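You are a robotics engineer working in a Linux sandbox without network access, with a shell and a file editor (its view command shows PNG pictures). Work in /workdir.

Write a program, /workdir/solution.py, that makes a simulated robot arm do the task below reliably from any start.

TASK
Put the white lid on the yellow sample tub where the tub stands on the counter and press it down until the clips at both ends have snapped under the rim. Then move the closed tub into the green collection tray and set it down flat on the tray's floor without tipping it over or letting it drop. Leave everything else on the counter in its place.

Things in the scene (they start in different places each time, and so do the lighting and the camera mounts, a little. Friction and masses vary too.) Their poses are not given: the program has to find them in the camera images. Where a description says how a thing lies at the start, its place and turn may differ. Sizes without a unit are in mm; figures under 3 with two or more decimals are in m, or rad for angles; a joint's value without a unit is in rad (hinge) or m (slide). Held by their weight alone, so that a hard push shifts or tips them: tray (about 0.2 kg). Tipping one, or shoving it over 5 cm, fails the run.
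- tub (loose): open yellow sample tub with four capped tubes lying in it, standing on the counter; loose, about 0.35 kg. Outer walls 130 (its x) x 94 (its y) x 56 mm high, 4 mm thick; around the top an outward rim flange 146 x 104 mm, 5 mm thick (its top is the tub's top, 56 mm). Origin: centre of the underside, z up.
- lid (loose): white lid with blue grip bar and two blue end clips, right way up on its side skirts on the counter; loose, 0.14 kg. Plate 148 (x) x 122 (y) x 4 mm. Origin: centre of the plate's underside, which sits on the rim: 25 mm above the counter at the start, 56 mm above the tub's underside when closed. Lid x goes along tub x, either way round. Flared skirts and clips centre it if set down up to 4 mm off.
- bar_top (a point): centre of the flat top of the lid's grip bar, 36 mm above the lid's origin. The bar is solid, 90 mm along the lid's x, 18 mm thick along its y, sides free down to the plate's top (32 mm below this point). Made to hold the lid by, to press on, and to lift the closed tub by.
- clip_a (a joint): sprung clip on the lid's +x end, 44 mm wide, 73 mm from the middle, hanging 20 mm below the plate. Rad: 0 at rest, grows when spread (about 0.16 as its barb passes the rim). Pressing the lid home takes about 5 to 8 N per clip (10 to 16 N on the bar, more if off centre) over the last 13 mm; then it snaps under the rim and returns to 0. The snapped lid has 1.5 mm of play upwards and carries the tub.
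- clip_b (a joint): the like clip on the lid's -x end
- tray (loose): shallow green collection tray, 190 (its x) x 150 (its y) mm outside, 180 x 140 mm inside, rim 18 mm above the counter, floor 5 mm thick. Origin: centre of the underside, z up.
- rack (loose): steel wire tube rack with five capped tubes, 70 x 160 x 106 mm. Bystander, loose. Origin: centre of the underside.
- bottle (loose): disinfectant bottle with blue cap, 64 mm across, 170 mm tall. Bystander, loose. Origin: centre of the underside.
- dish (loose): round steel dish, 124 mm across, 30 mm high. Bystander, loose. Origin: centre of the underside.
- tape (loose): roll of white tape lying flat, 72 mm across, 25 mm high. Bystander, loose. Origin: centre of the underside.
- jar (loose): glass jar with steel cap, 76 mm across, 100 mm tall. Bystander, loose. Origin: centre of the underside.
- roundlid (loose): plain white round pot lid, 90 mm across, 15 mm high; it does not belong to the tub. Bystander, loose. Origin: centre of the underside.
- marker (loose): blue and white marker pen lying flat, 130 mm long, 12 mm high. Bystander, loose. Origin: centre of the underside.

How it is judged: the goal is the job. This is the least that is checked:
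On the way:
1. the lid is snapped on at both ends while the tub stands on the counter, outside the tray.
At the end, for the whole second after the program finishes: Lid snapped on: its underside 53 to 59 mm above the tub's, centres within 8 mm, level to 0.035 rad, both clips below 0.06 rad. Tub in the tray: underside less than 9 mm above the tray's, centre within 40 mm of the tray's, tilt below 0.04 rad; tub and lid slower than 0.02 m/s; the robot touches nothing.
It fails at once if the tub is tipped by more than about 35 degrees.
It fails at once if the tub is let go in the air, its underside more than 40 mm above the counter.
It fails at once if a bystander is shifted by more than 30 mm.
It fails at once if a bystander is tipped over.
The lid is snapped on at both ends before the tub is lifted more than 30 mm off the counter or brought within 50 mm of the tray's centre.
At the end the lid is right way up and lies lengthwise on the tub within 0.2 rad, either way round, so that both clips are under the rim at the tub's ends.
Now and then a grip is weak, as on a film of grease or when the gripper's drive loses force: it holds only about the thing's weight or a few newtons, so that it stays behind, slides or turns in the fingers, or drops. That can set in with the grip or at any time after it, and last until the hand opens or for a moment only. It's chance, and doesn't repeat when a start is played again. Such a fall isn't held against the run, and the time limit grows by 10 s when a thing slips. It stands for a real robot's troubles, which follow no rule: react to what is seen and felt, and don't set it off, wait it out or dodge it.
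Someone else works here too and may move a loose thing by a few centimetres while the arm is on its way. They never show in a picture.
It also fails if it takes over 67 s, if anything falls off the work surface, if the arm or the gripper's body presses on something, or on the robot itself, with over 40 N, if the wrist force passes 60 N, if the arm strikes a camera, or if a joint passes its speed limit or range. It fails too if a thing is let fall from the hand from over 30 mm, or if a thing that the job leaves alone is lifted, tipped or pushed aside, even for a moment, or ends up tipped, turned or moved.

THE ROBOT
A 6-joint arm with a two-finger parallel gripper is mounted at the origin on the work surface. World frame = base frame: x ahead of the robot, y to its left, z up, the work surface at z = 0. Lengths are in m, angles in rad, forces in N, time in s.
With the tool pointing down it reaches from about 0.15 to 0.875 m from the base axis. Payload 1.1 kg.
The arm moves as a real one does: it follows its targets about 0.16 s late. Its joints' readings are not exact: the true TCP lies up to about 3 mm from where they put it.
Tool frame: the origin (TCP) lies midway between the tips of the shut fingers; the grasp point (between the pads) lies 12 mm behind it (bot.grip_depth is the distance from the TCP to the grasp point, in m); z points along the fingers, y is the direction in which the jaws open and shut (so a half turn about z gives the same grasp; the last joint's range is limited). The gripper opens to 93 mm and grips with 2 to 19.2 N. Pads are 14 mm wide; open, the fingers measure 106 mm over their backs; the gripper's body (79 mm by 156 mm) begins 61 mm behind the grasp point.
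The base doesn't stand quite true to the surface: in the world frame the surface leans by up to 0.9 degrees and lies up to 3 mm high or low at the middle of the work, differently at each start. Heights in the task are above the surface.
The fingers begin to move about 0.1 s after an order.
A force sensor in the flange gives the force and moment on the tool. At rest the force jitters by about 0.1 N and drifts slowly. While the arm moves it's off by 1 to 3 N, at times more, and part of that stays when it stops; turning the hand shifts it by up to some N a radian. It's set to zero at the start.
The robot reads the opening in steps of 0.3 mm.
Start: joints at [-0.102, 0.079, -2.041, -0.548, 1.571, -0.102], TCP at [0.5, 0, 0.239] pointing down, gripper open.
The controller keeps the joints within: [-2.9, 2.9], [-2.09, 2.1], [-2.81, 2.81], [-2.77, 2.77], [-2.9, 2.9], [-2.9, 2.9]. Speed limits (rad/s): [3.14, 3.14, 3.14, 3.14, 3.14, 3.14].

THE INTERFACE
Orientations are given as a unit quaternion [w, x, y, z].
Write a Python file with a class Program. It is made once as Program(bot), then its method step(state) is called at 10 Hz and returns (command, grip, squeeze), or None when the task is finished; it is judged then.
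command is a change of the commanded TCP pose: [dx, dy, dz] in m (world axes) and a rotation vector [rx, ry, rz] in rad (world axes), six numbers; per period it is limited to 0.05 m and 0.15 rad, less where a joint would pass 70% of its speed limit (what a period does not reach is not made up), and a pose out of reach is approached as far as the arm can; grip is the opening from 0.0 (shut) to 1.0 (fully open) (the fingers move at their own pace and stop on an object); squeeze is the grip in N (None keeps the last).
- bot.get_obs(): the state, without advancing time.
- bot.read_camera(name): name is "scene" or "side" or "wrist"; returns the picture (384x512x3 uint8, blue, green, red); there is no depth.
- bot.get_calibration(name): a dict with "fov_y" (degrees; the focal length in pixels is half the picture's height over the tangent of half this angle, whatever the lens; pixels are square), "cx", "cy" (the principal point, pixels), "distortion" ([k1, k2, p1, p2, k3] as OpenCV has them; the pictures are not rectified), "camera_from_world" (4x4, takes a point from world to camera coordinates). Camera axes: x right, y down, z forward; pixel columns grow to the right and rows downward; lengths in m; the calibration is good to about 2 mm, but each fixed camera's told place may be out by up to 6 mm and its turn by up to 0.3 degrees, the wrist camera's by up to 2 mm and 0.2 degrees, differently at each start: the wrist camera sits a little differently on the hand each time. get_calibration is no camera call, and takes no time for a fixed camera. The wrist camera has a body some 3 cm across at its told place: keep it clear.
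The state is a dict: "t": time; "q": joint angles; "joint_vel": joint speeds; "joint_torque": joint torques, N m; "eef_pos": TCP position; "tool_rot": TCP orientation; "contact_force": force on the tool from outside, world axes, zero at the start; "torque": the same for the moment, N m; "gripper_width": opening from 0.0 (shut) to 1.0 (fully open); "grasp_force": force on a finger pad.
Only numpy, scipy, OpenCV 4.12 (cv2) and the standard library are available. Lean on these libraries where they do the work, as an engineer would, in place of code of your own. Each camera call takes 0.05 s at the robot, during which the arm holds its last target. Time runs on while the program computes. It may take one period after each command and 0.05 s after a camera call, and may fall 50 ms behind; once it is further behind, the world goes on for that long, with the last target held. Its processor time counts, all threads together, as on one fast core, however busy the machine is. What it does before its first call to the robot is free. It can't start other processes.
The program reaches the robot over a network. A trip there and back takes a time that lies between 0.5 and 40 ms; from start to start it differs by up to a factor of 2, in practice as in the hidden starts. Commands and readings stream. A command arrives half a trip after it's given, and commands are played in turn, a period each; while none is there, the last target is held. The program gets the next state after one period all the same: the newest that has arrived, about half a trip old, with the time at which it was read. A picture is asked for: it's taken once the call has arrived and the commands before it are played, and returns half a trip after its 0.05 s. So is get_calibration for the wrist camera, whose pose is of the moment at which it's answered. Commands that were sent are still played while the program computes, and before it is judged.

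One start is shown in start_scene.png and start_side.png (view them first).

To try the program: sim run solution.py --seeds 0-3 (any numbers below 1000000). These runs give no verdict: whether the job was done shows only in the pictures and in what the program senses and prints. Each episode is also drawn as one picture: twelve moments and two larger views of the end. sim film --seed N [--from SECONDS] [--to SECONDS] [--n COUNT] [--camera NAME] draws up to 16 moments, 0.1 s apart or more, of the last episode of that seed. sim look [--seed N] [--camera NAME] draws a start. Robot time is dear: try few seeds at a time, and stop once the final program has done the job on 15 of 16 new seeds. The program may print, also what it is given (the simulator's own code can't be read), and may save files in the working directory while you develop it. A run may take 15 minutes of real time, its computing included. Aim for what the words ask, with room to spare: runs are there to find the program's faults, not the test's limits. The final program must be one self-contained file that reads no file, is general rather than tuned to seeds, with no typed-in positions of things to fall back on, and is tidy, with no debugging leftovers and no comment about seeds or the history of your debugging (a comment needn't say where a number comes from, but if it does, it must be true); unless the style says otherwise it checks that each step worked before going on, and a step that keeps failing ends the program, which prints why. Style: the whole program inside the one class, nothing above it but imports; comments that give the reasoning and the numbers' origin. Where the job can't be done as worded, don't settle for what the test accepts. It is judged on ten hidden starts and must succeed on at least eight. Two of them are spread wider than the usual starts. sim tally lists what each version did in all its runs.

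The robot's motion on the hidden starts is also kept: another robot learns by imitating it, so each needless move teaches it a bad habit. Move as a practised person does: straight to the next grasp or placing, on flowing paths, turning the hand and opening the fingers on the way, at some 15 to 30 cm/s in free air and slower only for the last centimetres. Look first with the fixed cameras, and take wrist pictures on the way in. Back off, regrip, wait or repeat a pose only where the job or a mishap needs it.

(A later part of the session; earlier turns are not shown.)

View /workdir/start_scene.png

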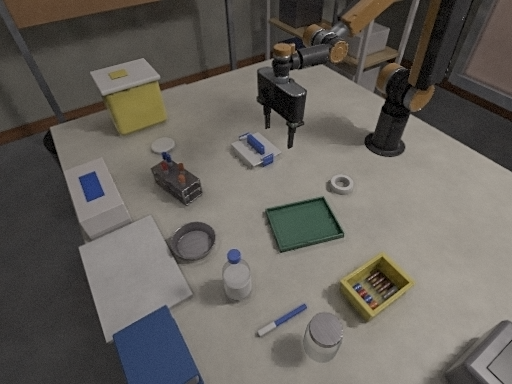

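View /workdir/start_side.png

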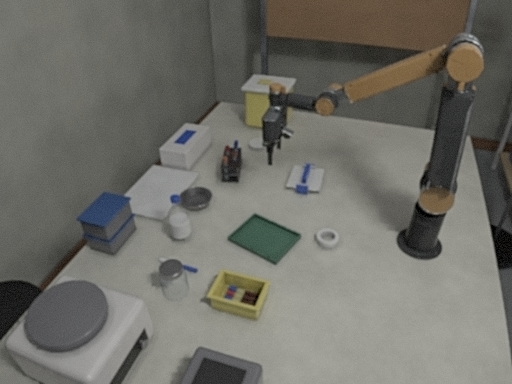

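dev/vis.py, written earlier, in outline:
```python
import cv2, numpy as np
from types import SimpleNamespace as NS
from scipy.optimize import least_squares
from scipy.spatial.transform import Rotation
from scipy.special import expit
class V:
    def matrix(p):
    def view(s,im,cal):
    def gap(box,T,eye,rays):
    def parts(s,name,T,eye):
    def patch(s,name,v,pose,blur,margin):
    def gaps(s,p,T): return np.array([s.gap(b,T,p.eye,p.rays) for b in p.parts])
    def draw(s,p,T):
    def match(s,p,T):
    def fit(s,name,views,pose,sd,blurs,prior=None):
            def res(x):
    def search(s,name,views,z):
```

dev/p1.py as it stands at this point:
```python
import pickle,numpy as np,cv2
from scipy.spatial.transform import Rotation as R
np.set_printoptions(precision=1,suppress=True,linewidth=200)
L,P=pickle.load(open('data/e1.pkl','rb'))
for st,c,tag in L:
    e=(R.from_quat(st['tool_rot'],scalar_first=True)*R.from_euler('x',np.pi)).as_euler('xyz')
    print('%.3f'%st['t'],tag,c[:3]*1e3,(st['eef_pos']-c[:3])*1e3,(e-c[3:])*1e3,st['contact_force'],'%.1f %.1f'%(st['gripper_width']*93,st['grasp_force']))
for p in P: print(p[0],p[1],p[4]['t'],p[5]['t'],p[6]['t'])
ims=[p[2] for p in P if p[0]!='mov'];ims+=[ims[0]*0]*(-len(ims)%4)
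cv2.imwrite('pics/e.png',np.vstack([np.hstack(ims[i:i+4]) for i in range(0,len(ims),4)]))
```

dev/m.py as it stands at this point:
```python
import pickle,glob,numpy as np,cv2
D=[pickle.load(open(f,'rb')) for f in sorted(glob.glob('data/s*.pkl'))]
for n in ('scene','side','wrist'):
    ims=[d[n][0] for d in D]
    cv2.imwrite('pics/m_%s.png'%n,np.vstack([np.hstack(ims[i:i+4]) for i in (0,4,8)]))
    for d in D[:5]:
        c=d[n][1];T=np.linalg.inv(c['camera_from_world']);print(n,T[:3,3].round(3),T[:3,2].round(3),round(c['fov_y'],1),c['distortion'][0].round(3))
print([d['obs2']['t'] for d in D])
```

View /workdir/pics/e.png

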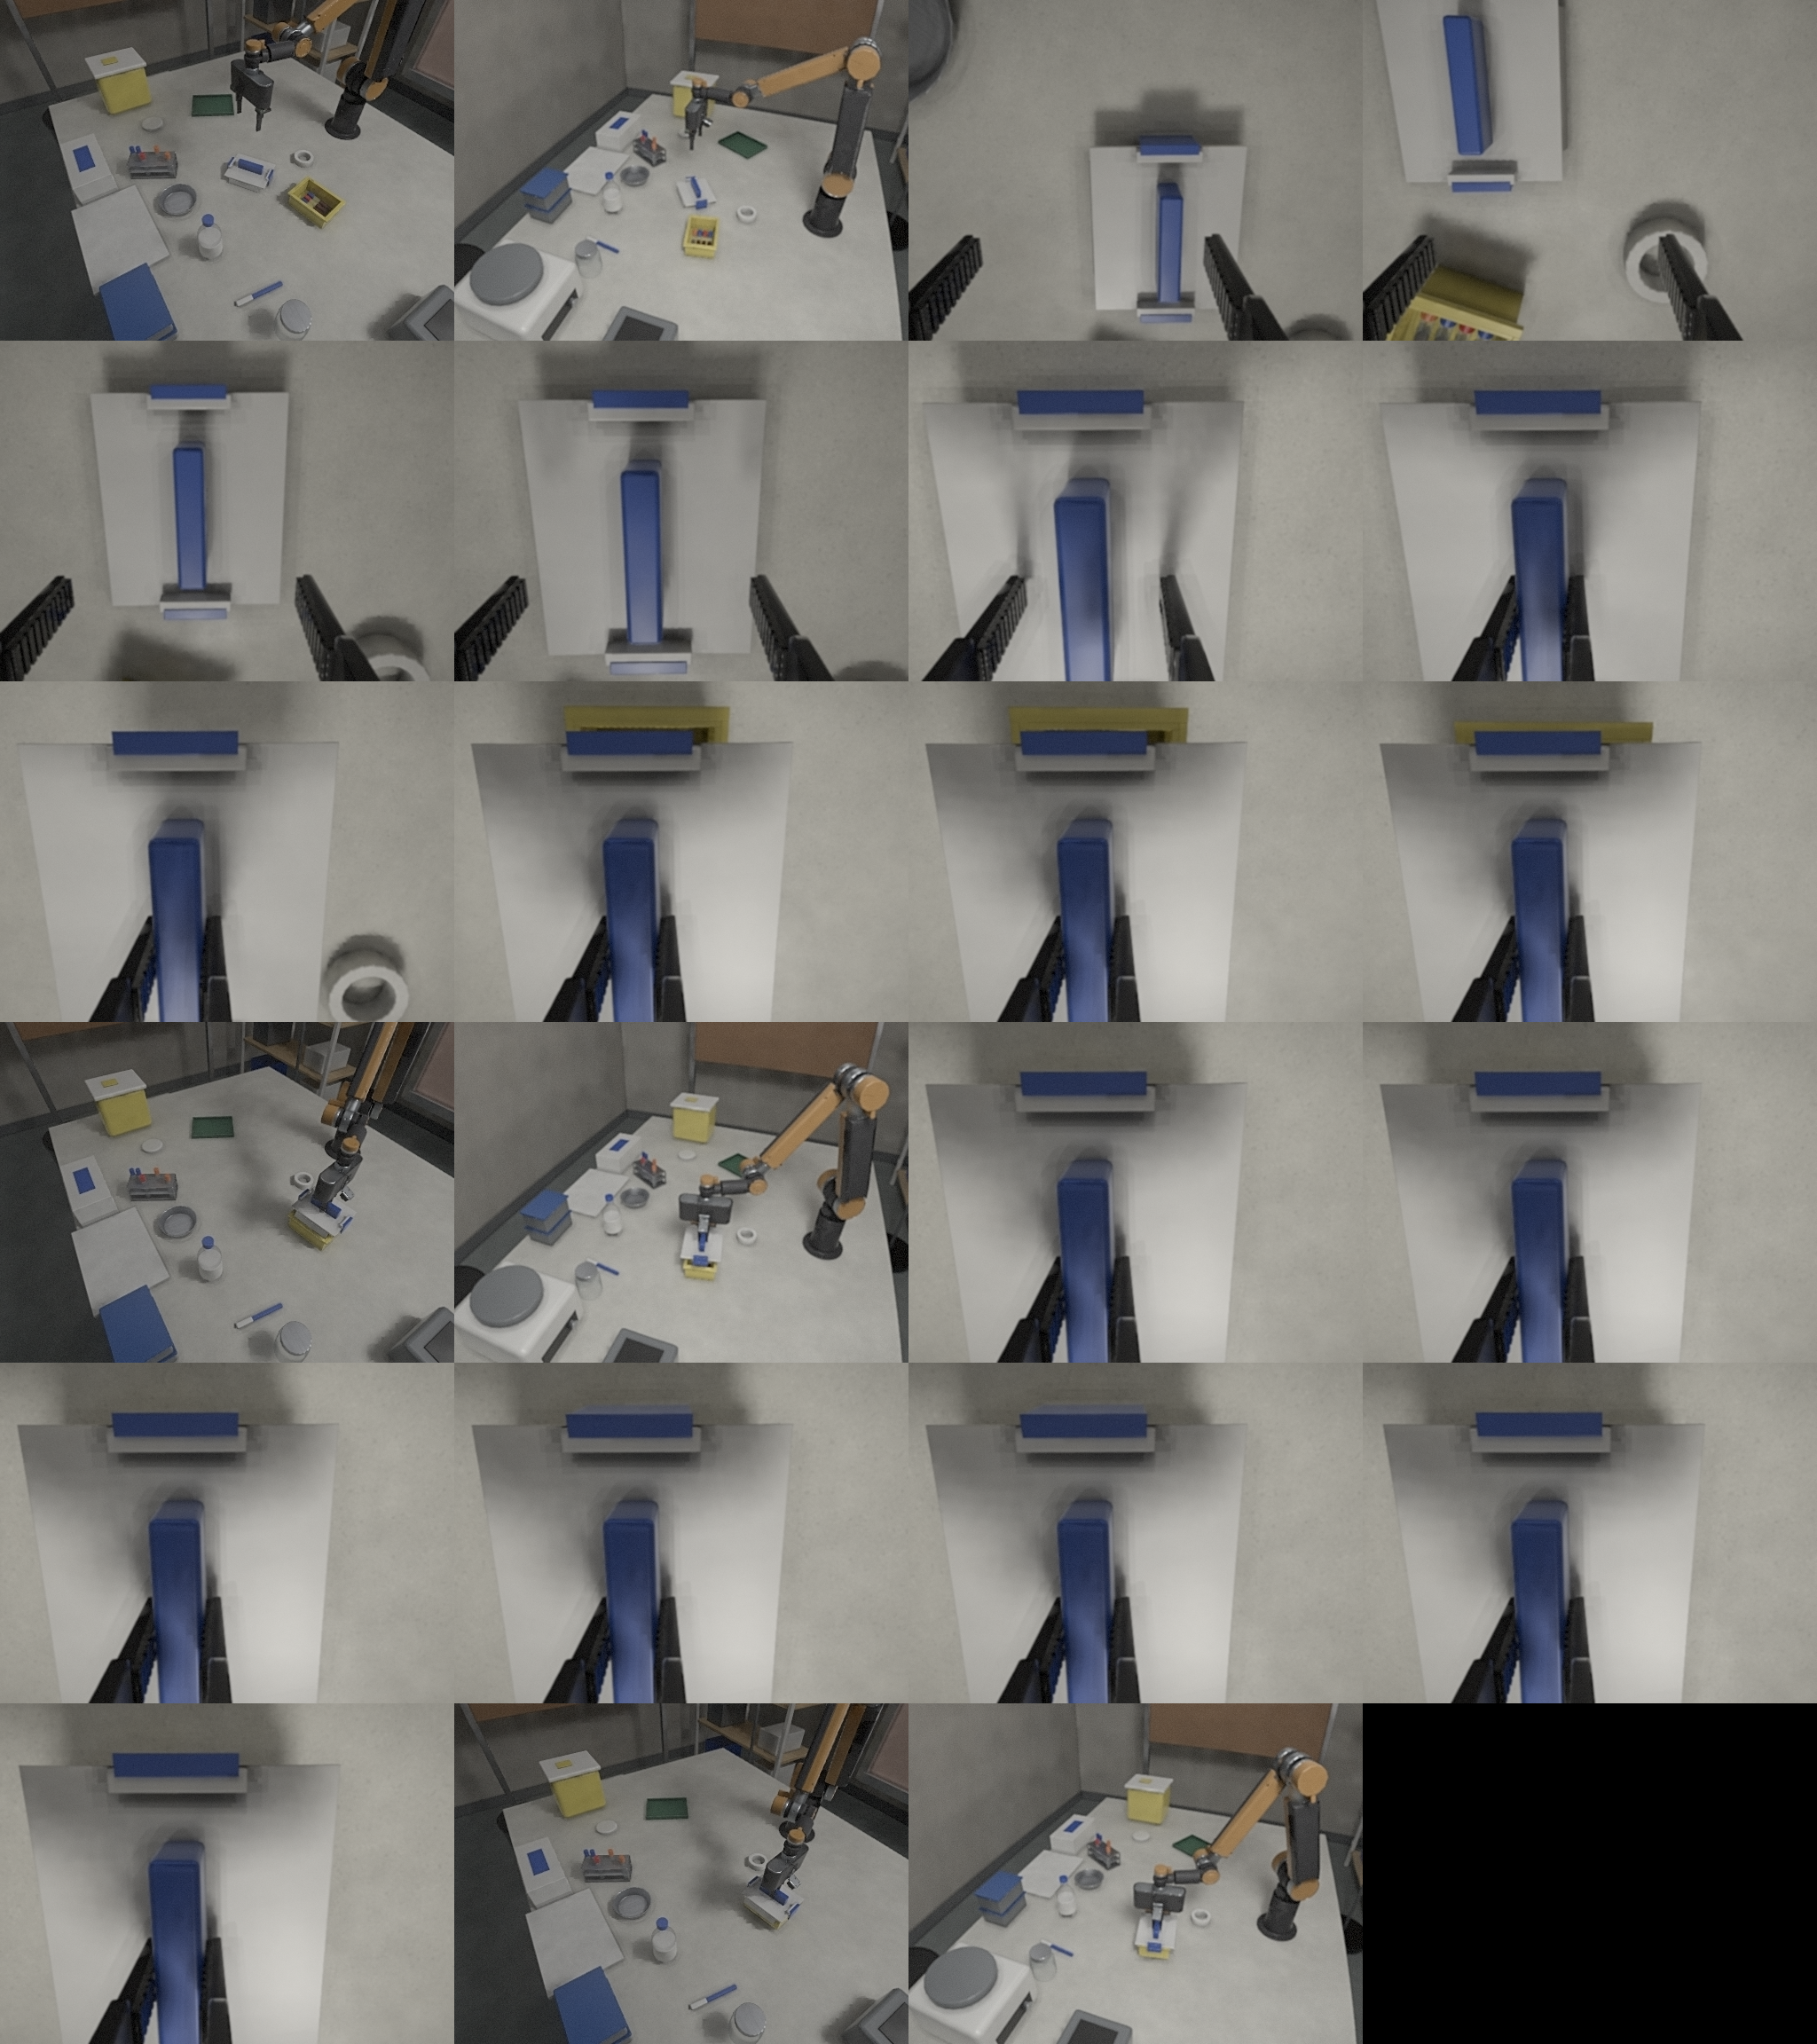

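```bash
cd /workdir; cat > dev/t2.py <<'E'
import sys;sys.path.insert(0,'dev')
from vis import *
import pickle,glob
np.set_printoptions(precision=2,suppress=True,linewidth=170)
L,P=pickle.load(open('data/e1.pkl','rb'));s=V()
def hand(o):
    T=np.eye(4);T[:3,:3]=Rotation.from_quat(o['tool_rot'],scalar_first=True).as_matrix()@np.diag([1,-1,-1]);T[:3,3]=o['eef_pos'];return T
for p in P:
    if p[1]=='wrist' and p[0] in('lid','mov'):
        print(p[0],[ (np.linalg.inv(hand(o))@np.linalg.inv(p[3]['camera_from_world']))[:3,3]*1e3 for o in p[4:]])
vs=[s.view(p[2],p[3]) for p in P if p[0]=='lid']
def shape(g):
    cx,hx,hy,z=g
    V.SHAPES['lid']=('blue',[((0,0,.035),(.045,.009,.001),1.),((0,0,.020),(.045,.009,.016),.65),((cx,0,z),(hx,hy,.0005),1.),((-cx,0,z),(hx,hy,.0005),1.)])
x=np.array([.485,.0155,.026,0,0,-.99,.076,.0025,.022,.026])
for it in range(3):
    shape(x[6:]);ps=[s.patch('lid',v,x[:6],.001,.012) for v in vs]
    def res(y):
        shape(y[6:]);T=s.matrix(y[:6]);o=[y[3:5]/.005]
        for p in ps: p.parts=s.parts('lid',T,p.eye);o.append(p.w*(s.draw(p,T)-p.seen))
        return np.concatenate(o)
    x=least_squares(res,x,x_scale=.001).x;print(x*1e3)
shape(x[6:])
ims=[]
for v in vs:
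    p,e,m=s.fit('lid',[v],x[:6],[.03,.03,.01,0,0,.3],(.003,.001));print((p-x[:6])*1e3,e*1e3,m)
    im=cv2.resize(v.im.astype(np.uint8),None,fx=1.5,fy=1.5);overlay(s,'lid',v,x[:6],im,1.5);ims.append(im)
cv2.imwrite('pics/e.png',np.vstack([np.hstack(ims[:2]),np.hstack(ims[3:5])]))
p=P[2];M=np.linalg.inv(hand(p[6]))@np.linalg.inv(p[3]['camera_from_world'])
for p in [p for p in P if p[0]=='mov'][:5]:
    v=s.view(p[2],p[3])
    for o in p[4:6]:
        v.T=hand(o)@M;q,e,m=s.fit('lid',[v],x[:6],[.03,.03,0,0,0,.3],(.008,.003,.001));print(o['t'],o['eef_pos']*1e3,(q-x[:6])[[0,1,5]]*1e3,m)
D=[pickle.load(open(f,'rb')) for f in sorted(glob.glob('data/s*.pkl'))]
for d in D:
    vs=[s.view(*d[n]) for n in('scene','side')];w=s.view(*d['wrist']);o=s.search('lid',vs,.025)[0]
    p,e,m=s.fit('lid',[w],o[0],[.03,.03,.01,0,0,.3],(.008,.003,.001))
    print(o[0][2]*1e3,o[2],(p-o[0])*1e3,m)
E
python3 dev/t2.py
```

View /workdir/pics/e.png

```text
lid [array([ 80.8 , -17.82, 140.7 ]), array([ 80.74, -17.8 , 140.72]), array([ 80.74, -17.8 , 140.72])]
mov [array([ 77.8 , -21.28, 140.14]), array([ 80.74, -17.8 , 140.73]), array([ 80.74, -17.8 , 140.73])]
mov [array([ 71.96, -25.79, 140.64]), array([ 80.74, -17.8 , 140.73]), array([ 80.74, -17.8 , 140.73])]
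mov [array([ 69.65, -27.96, 140.57]), array([ 80.75, -17.79, 140.74]), array([ 80.75, -17.79, 140.74])]
mov [array([ 72.66, -25.22, 140.58]), array([ 80.74, -17.8 , 140.73]), array([ 80.74, -17.8 , 140.73])]
mov [array([ 77.22, -20.94, 140.6 ]), array([ 80.75, -17.81, 140.73]), array([ 80.75, -17.81, 140.73])]
lid [array([ 80.72, -17.82, 140.74]), array([ 80.75, -17.8 , 140.73]), array([ 80.75, -17.8 , 140.73])]
lid [array([ 80.85, -17.8 , 140.6 ]), array([ 80.75, -17.81, 140.74]), array([ 80.75, -17.81, 140.74])]
lid [array([ 80.72, -17.84, 140.67]), array([ 80.74, -17.8 , 140.73]), array([ 80.74, -17.79, 140.75])]
lid [array([ 80.73, -17.8 , 140.73]), array([ 80.75, -17.8 , 140.73]), array([ 80.74, -17.8 , 140.73])]
mov [array([ 73.  , -17.36, 140.72]), array([ 80.74, -17.8 , 140.75]), array([ 81.94, -17.86, 140.75])]
mov [array([ 63.77, -18.77, 140.77]), array([ 78.61, -17.95, 140.73]), array([ 80.75, -17.8 , 140.74])]
mov [array([ 65.76, -21.32, 140.93]), array([ 78.95, -18.23, 140.75]), array([ 80.74, -17.81, 140.73])]
mov [array([ 76.49, -19.04, 140.64]), array([ 80.33, -17.92, 140.72]), array([ 80.74, -17.81, 140.73])]
[ 485.96   16.26   21.18   12.58   -6.52 -987.77   75.75    3.72   21.7    18.51]
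[ 485.93   16.36   21.07   12.9    -3.84 -987.41   75.8     3.73   21.69   18.4 ]
[ 485.93   16.36   21.07   12.9    -3.84 -987.41   75.8     3.73   21.69   18.4 ]
[-0.64  1.89 -1.42  0.    0.    9.86] [0.42 0.41 0.94 0.   0.   5.26] [np.float32(0.678094)]
[ 1.99  0.94 -3.06  0.    0.    1.13] [0.26 0.53 1.23 0.   0.   5.75] [np.float32(0.6837162)]
[ 0.12  0.34 -0.7   0.    0.    3.46] [0.16 0.21 0.53 0.   0.   3.77] [np.float32(0.7143526)]
[-0.23  0.06 -0.36  0.    0.    3.08] [0.12 0.15 0.32 0.   0.   2.8 ] [np.float32(0.7264291)]
[-0.32 -0.36  1.15  0.    0.   -0.91] [0.12 0.14 0.78 0.   0.   2.64] [np.float32(0.7670066)]
2.2083 [561.61 -14.76 170.45] [0.32 1.51 6.8 ] [np.float32(0.6889104)]
2.275 [557.   -14.17 169.91] [-3.79  1.33  6.92] [np.float32(0.71467793)]
2.475 [539.09  -9.59 170.52] [1.86 0.47 6.32] [np.float32(0.7381815)]
2.5417 [527.53  -6.62 170.46] [-9.74  3.42  6.06] [np.float32(0.7386106)]
2.7417 [496.73   1.3  170.87] [2.25 0.16 2.87] [np.float32(0.72703576)]
2.8083 [482.04   5.03 170.74] [-12.54   3.88   3.65] [np.float32(0.72696656)]
3.0083 [449.6   13.31 171.15] [ 2.54  0.02 -1.68] [np.float32(0.6997198)]
3.0667 [438.9   16.01 171.03] [-8.22  2.72 -1.9 ] [np.float32(0.6997408)]
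3.2667 [415.93  21.96 171.28] [ 2.25 -0.39 -1.09] [np.float32(0.67224795)]
3.325 [411.32  23.18 171.15] [-2.4   0.8  -1.04] [np.float32(0.6713431)]
26.72610563595375 [np.float32(0.6580099), np.float32(0.6934855)] [ 3.19  0.44 -7.84  0.    0.   12.66] [np.float32(0.7159651)]
28.14776397970272 [np.float32(0.6623939), np.float32(0.7265423)] [ -1.05 -15.12   0.11   0.     0.    32.29] [np.float32(0.78621334)]
24.166046884400654 [np.float32(0.73411894), np.float32(0.65252155)] [ -1.52   1.37 -11.69   0.     0.    -9.75] [np.float32(0.6978006)]
18.074378421472765 [np.float32(0.72283244), np.float32(0.70425653)] [0. 0. 0. 0. 0. 0.] [0.0]
23.628703758419856 [np.float32(0.6781962), np.float32(0.6313308)] [ 2.95 -0.75 -8.5   0.    0.   -3.62] [np.float32(0.7973575)]
28.608567162091383 [np.float32(0.7013563), np.float32(0.65888673)] [  0.73   0.75 -11.02   0.     0.    -3.16] [np.float32(0.6819398)]
21.59171026973845 [np.float32(0.6958783), np.float32(0.6566729)] [-5.   11.55 -0.66  0.    0.   -3.54] [0.0]
22.82233061903115 [np.float32(0.69195026), np.float32(0.6141098)] [-3.4   2.87 -2.45  0.    0.   12.55] [np.float32(0.6733395)]
22.61383723446145 [np.float32(0.6801712), np.float32(0.55617577)] [0. 0. 0. 0. 0. 0.] [0.0]
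20.76746393541881 [np.float32(0.6541066), np.float32(0.64977163)] [0. 0. 0. 0. 0. 0.] [0.0]
22.858112699441797 [np.float32(0.69146144), np.float32(0.6971641)] [ -0.18  -4.18 -10.98   0.     0.     9.87] [np.float32(0.7603498)]
25.072003390377553 [np.float32(0.7162395), np.float32(0.68198776)] [  1.98  -6.11  -1.41   0.     0.   -11.79] [np.float32(0.44307107)]
```

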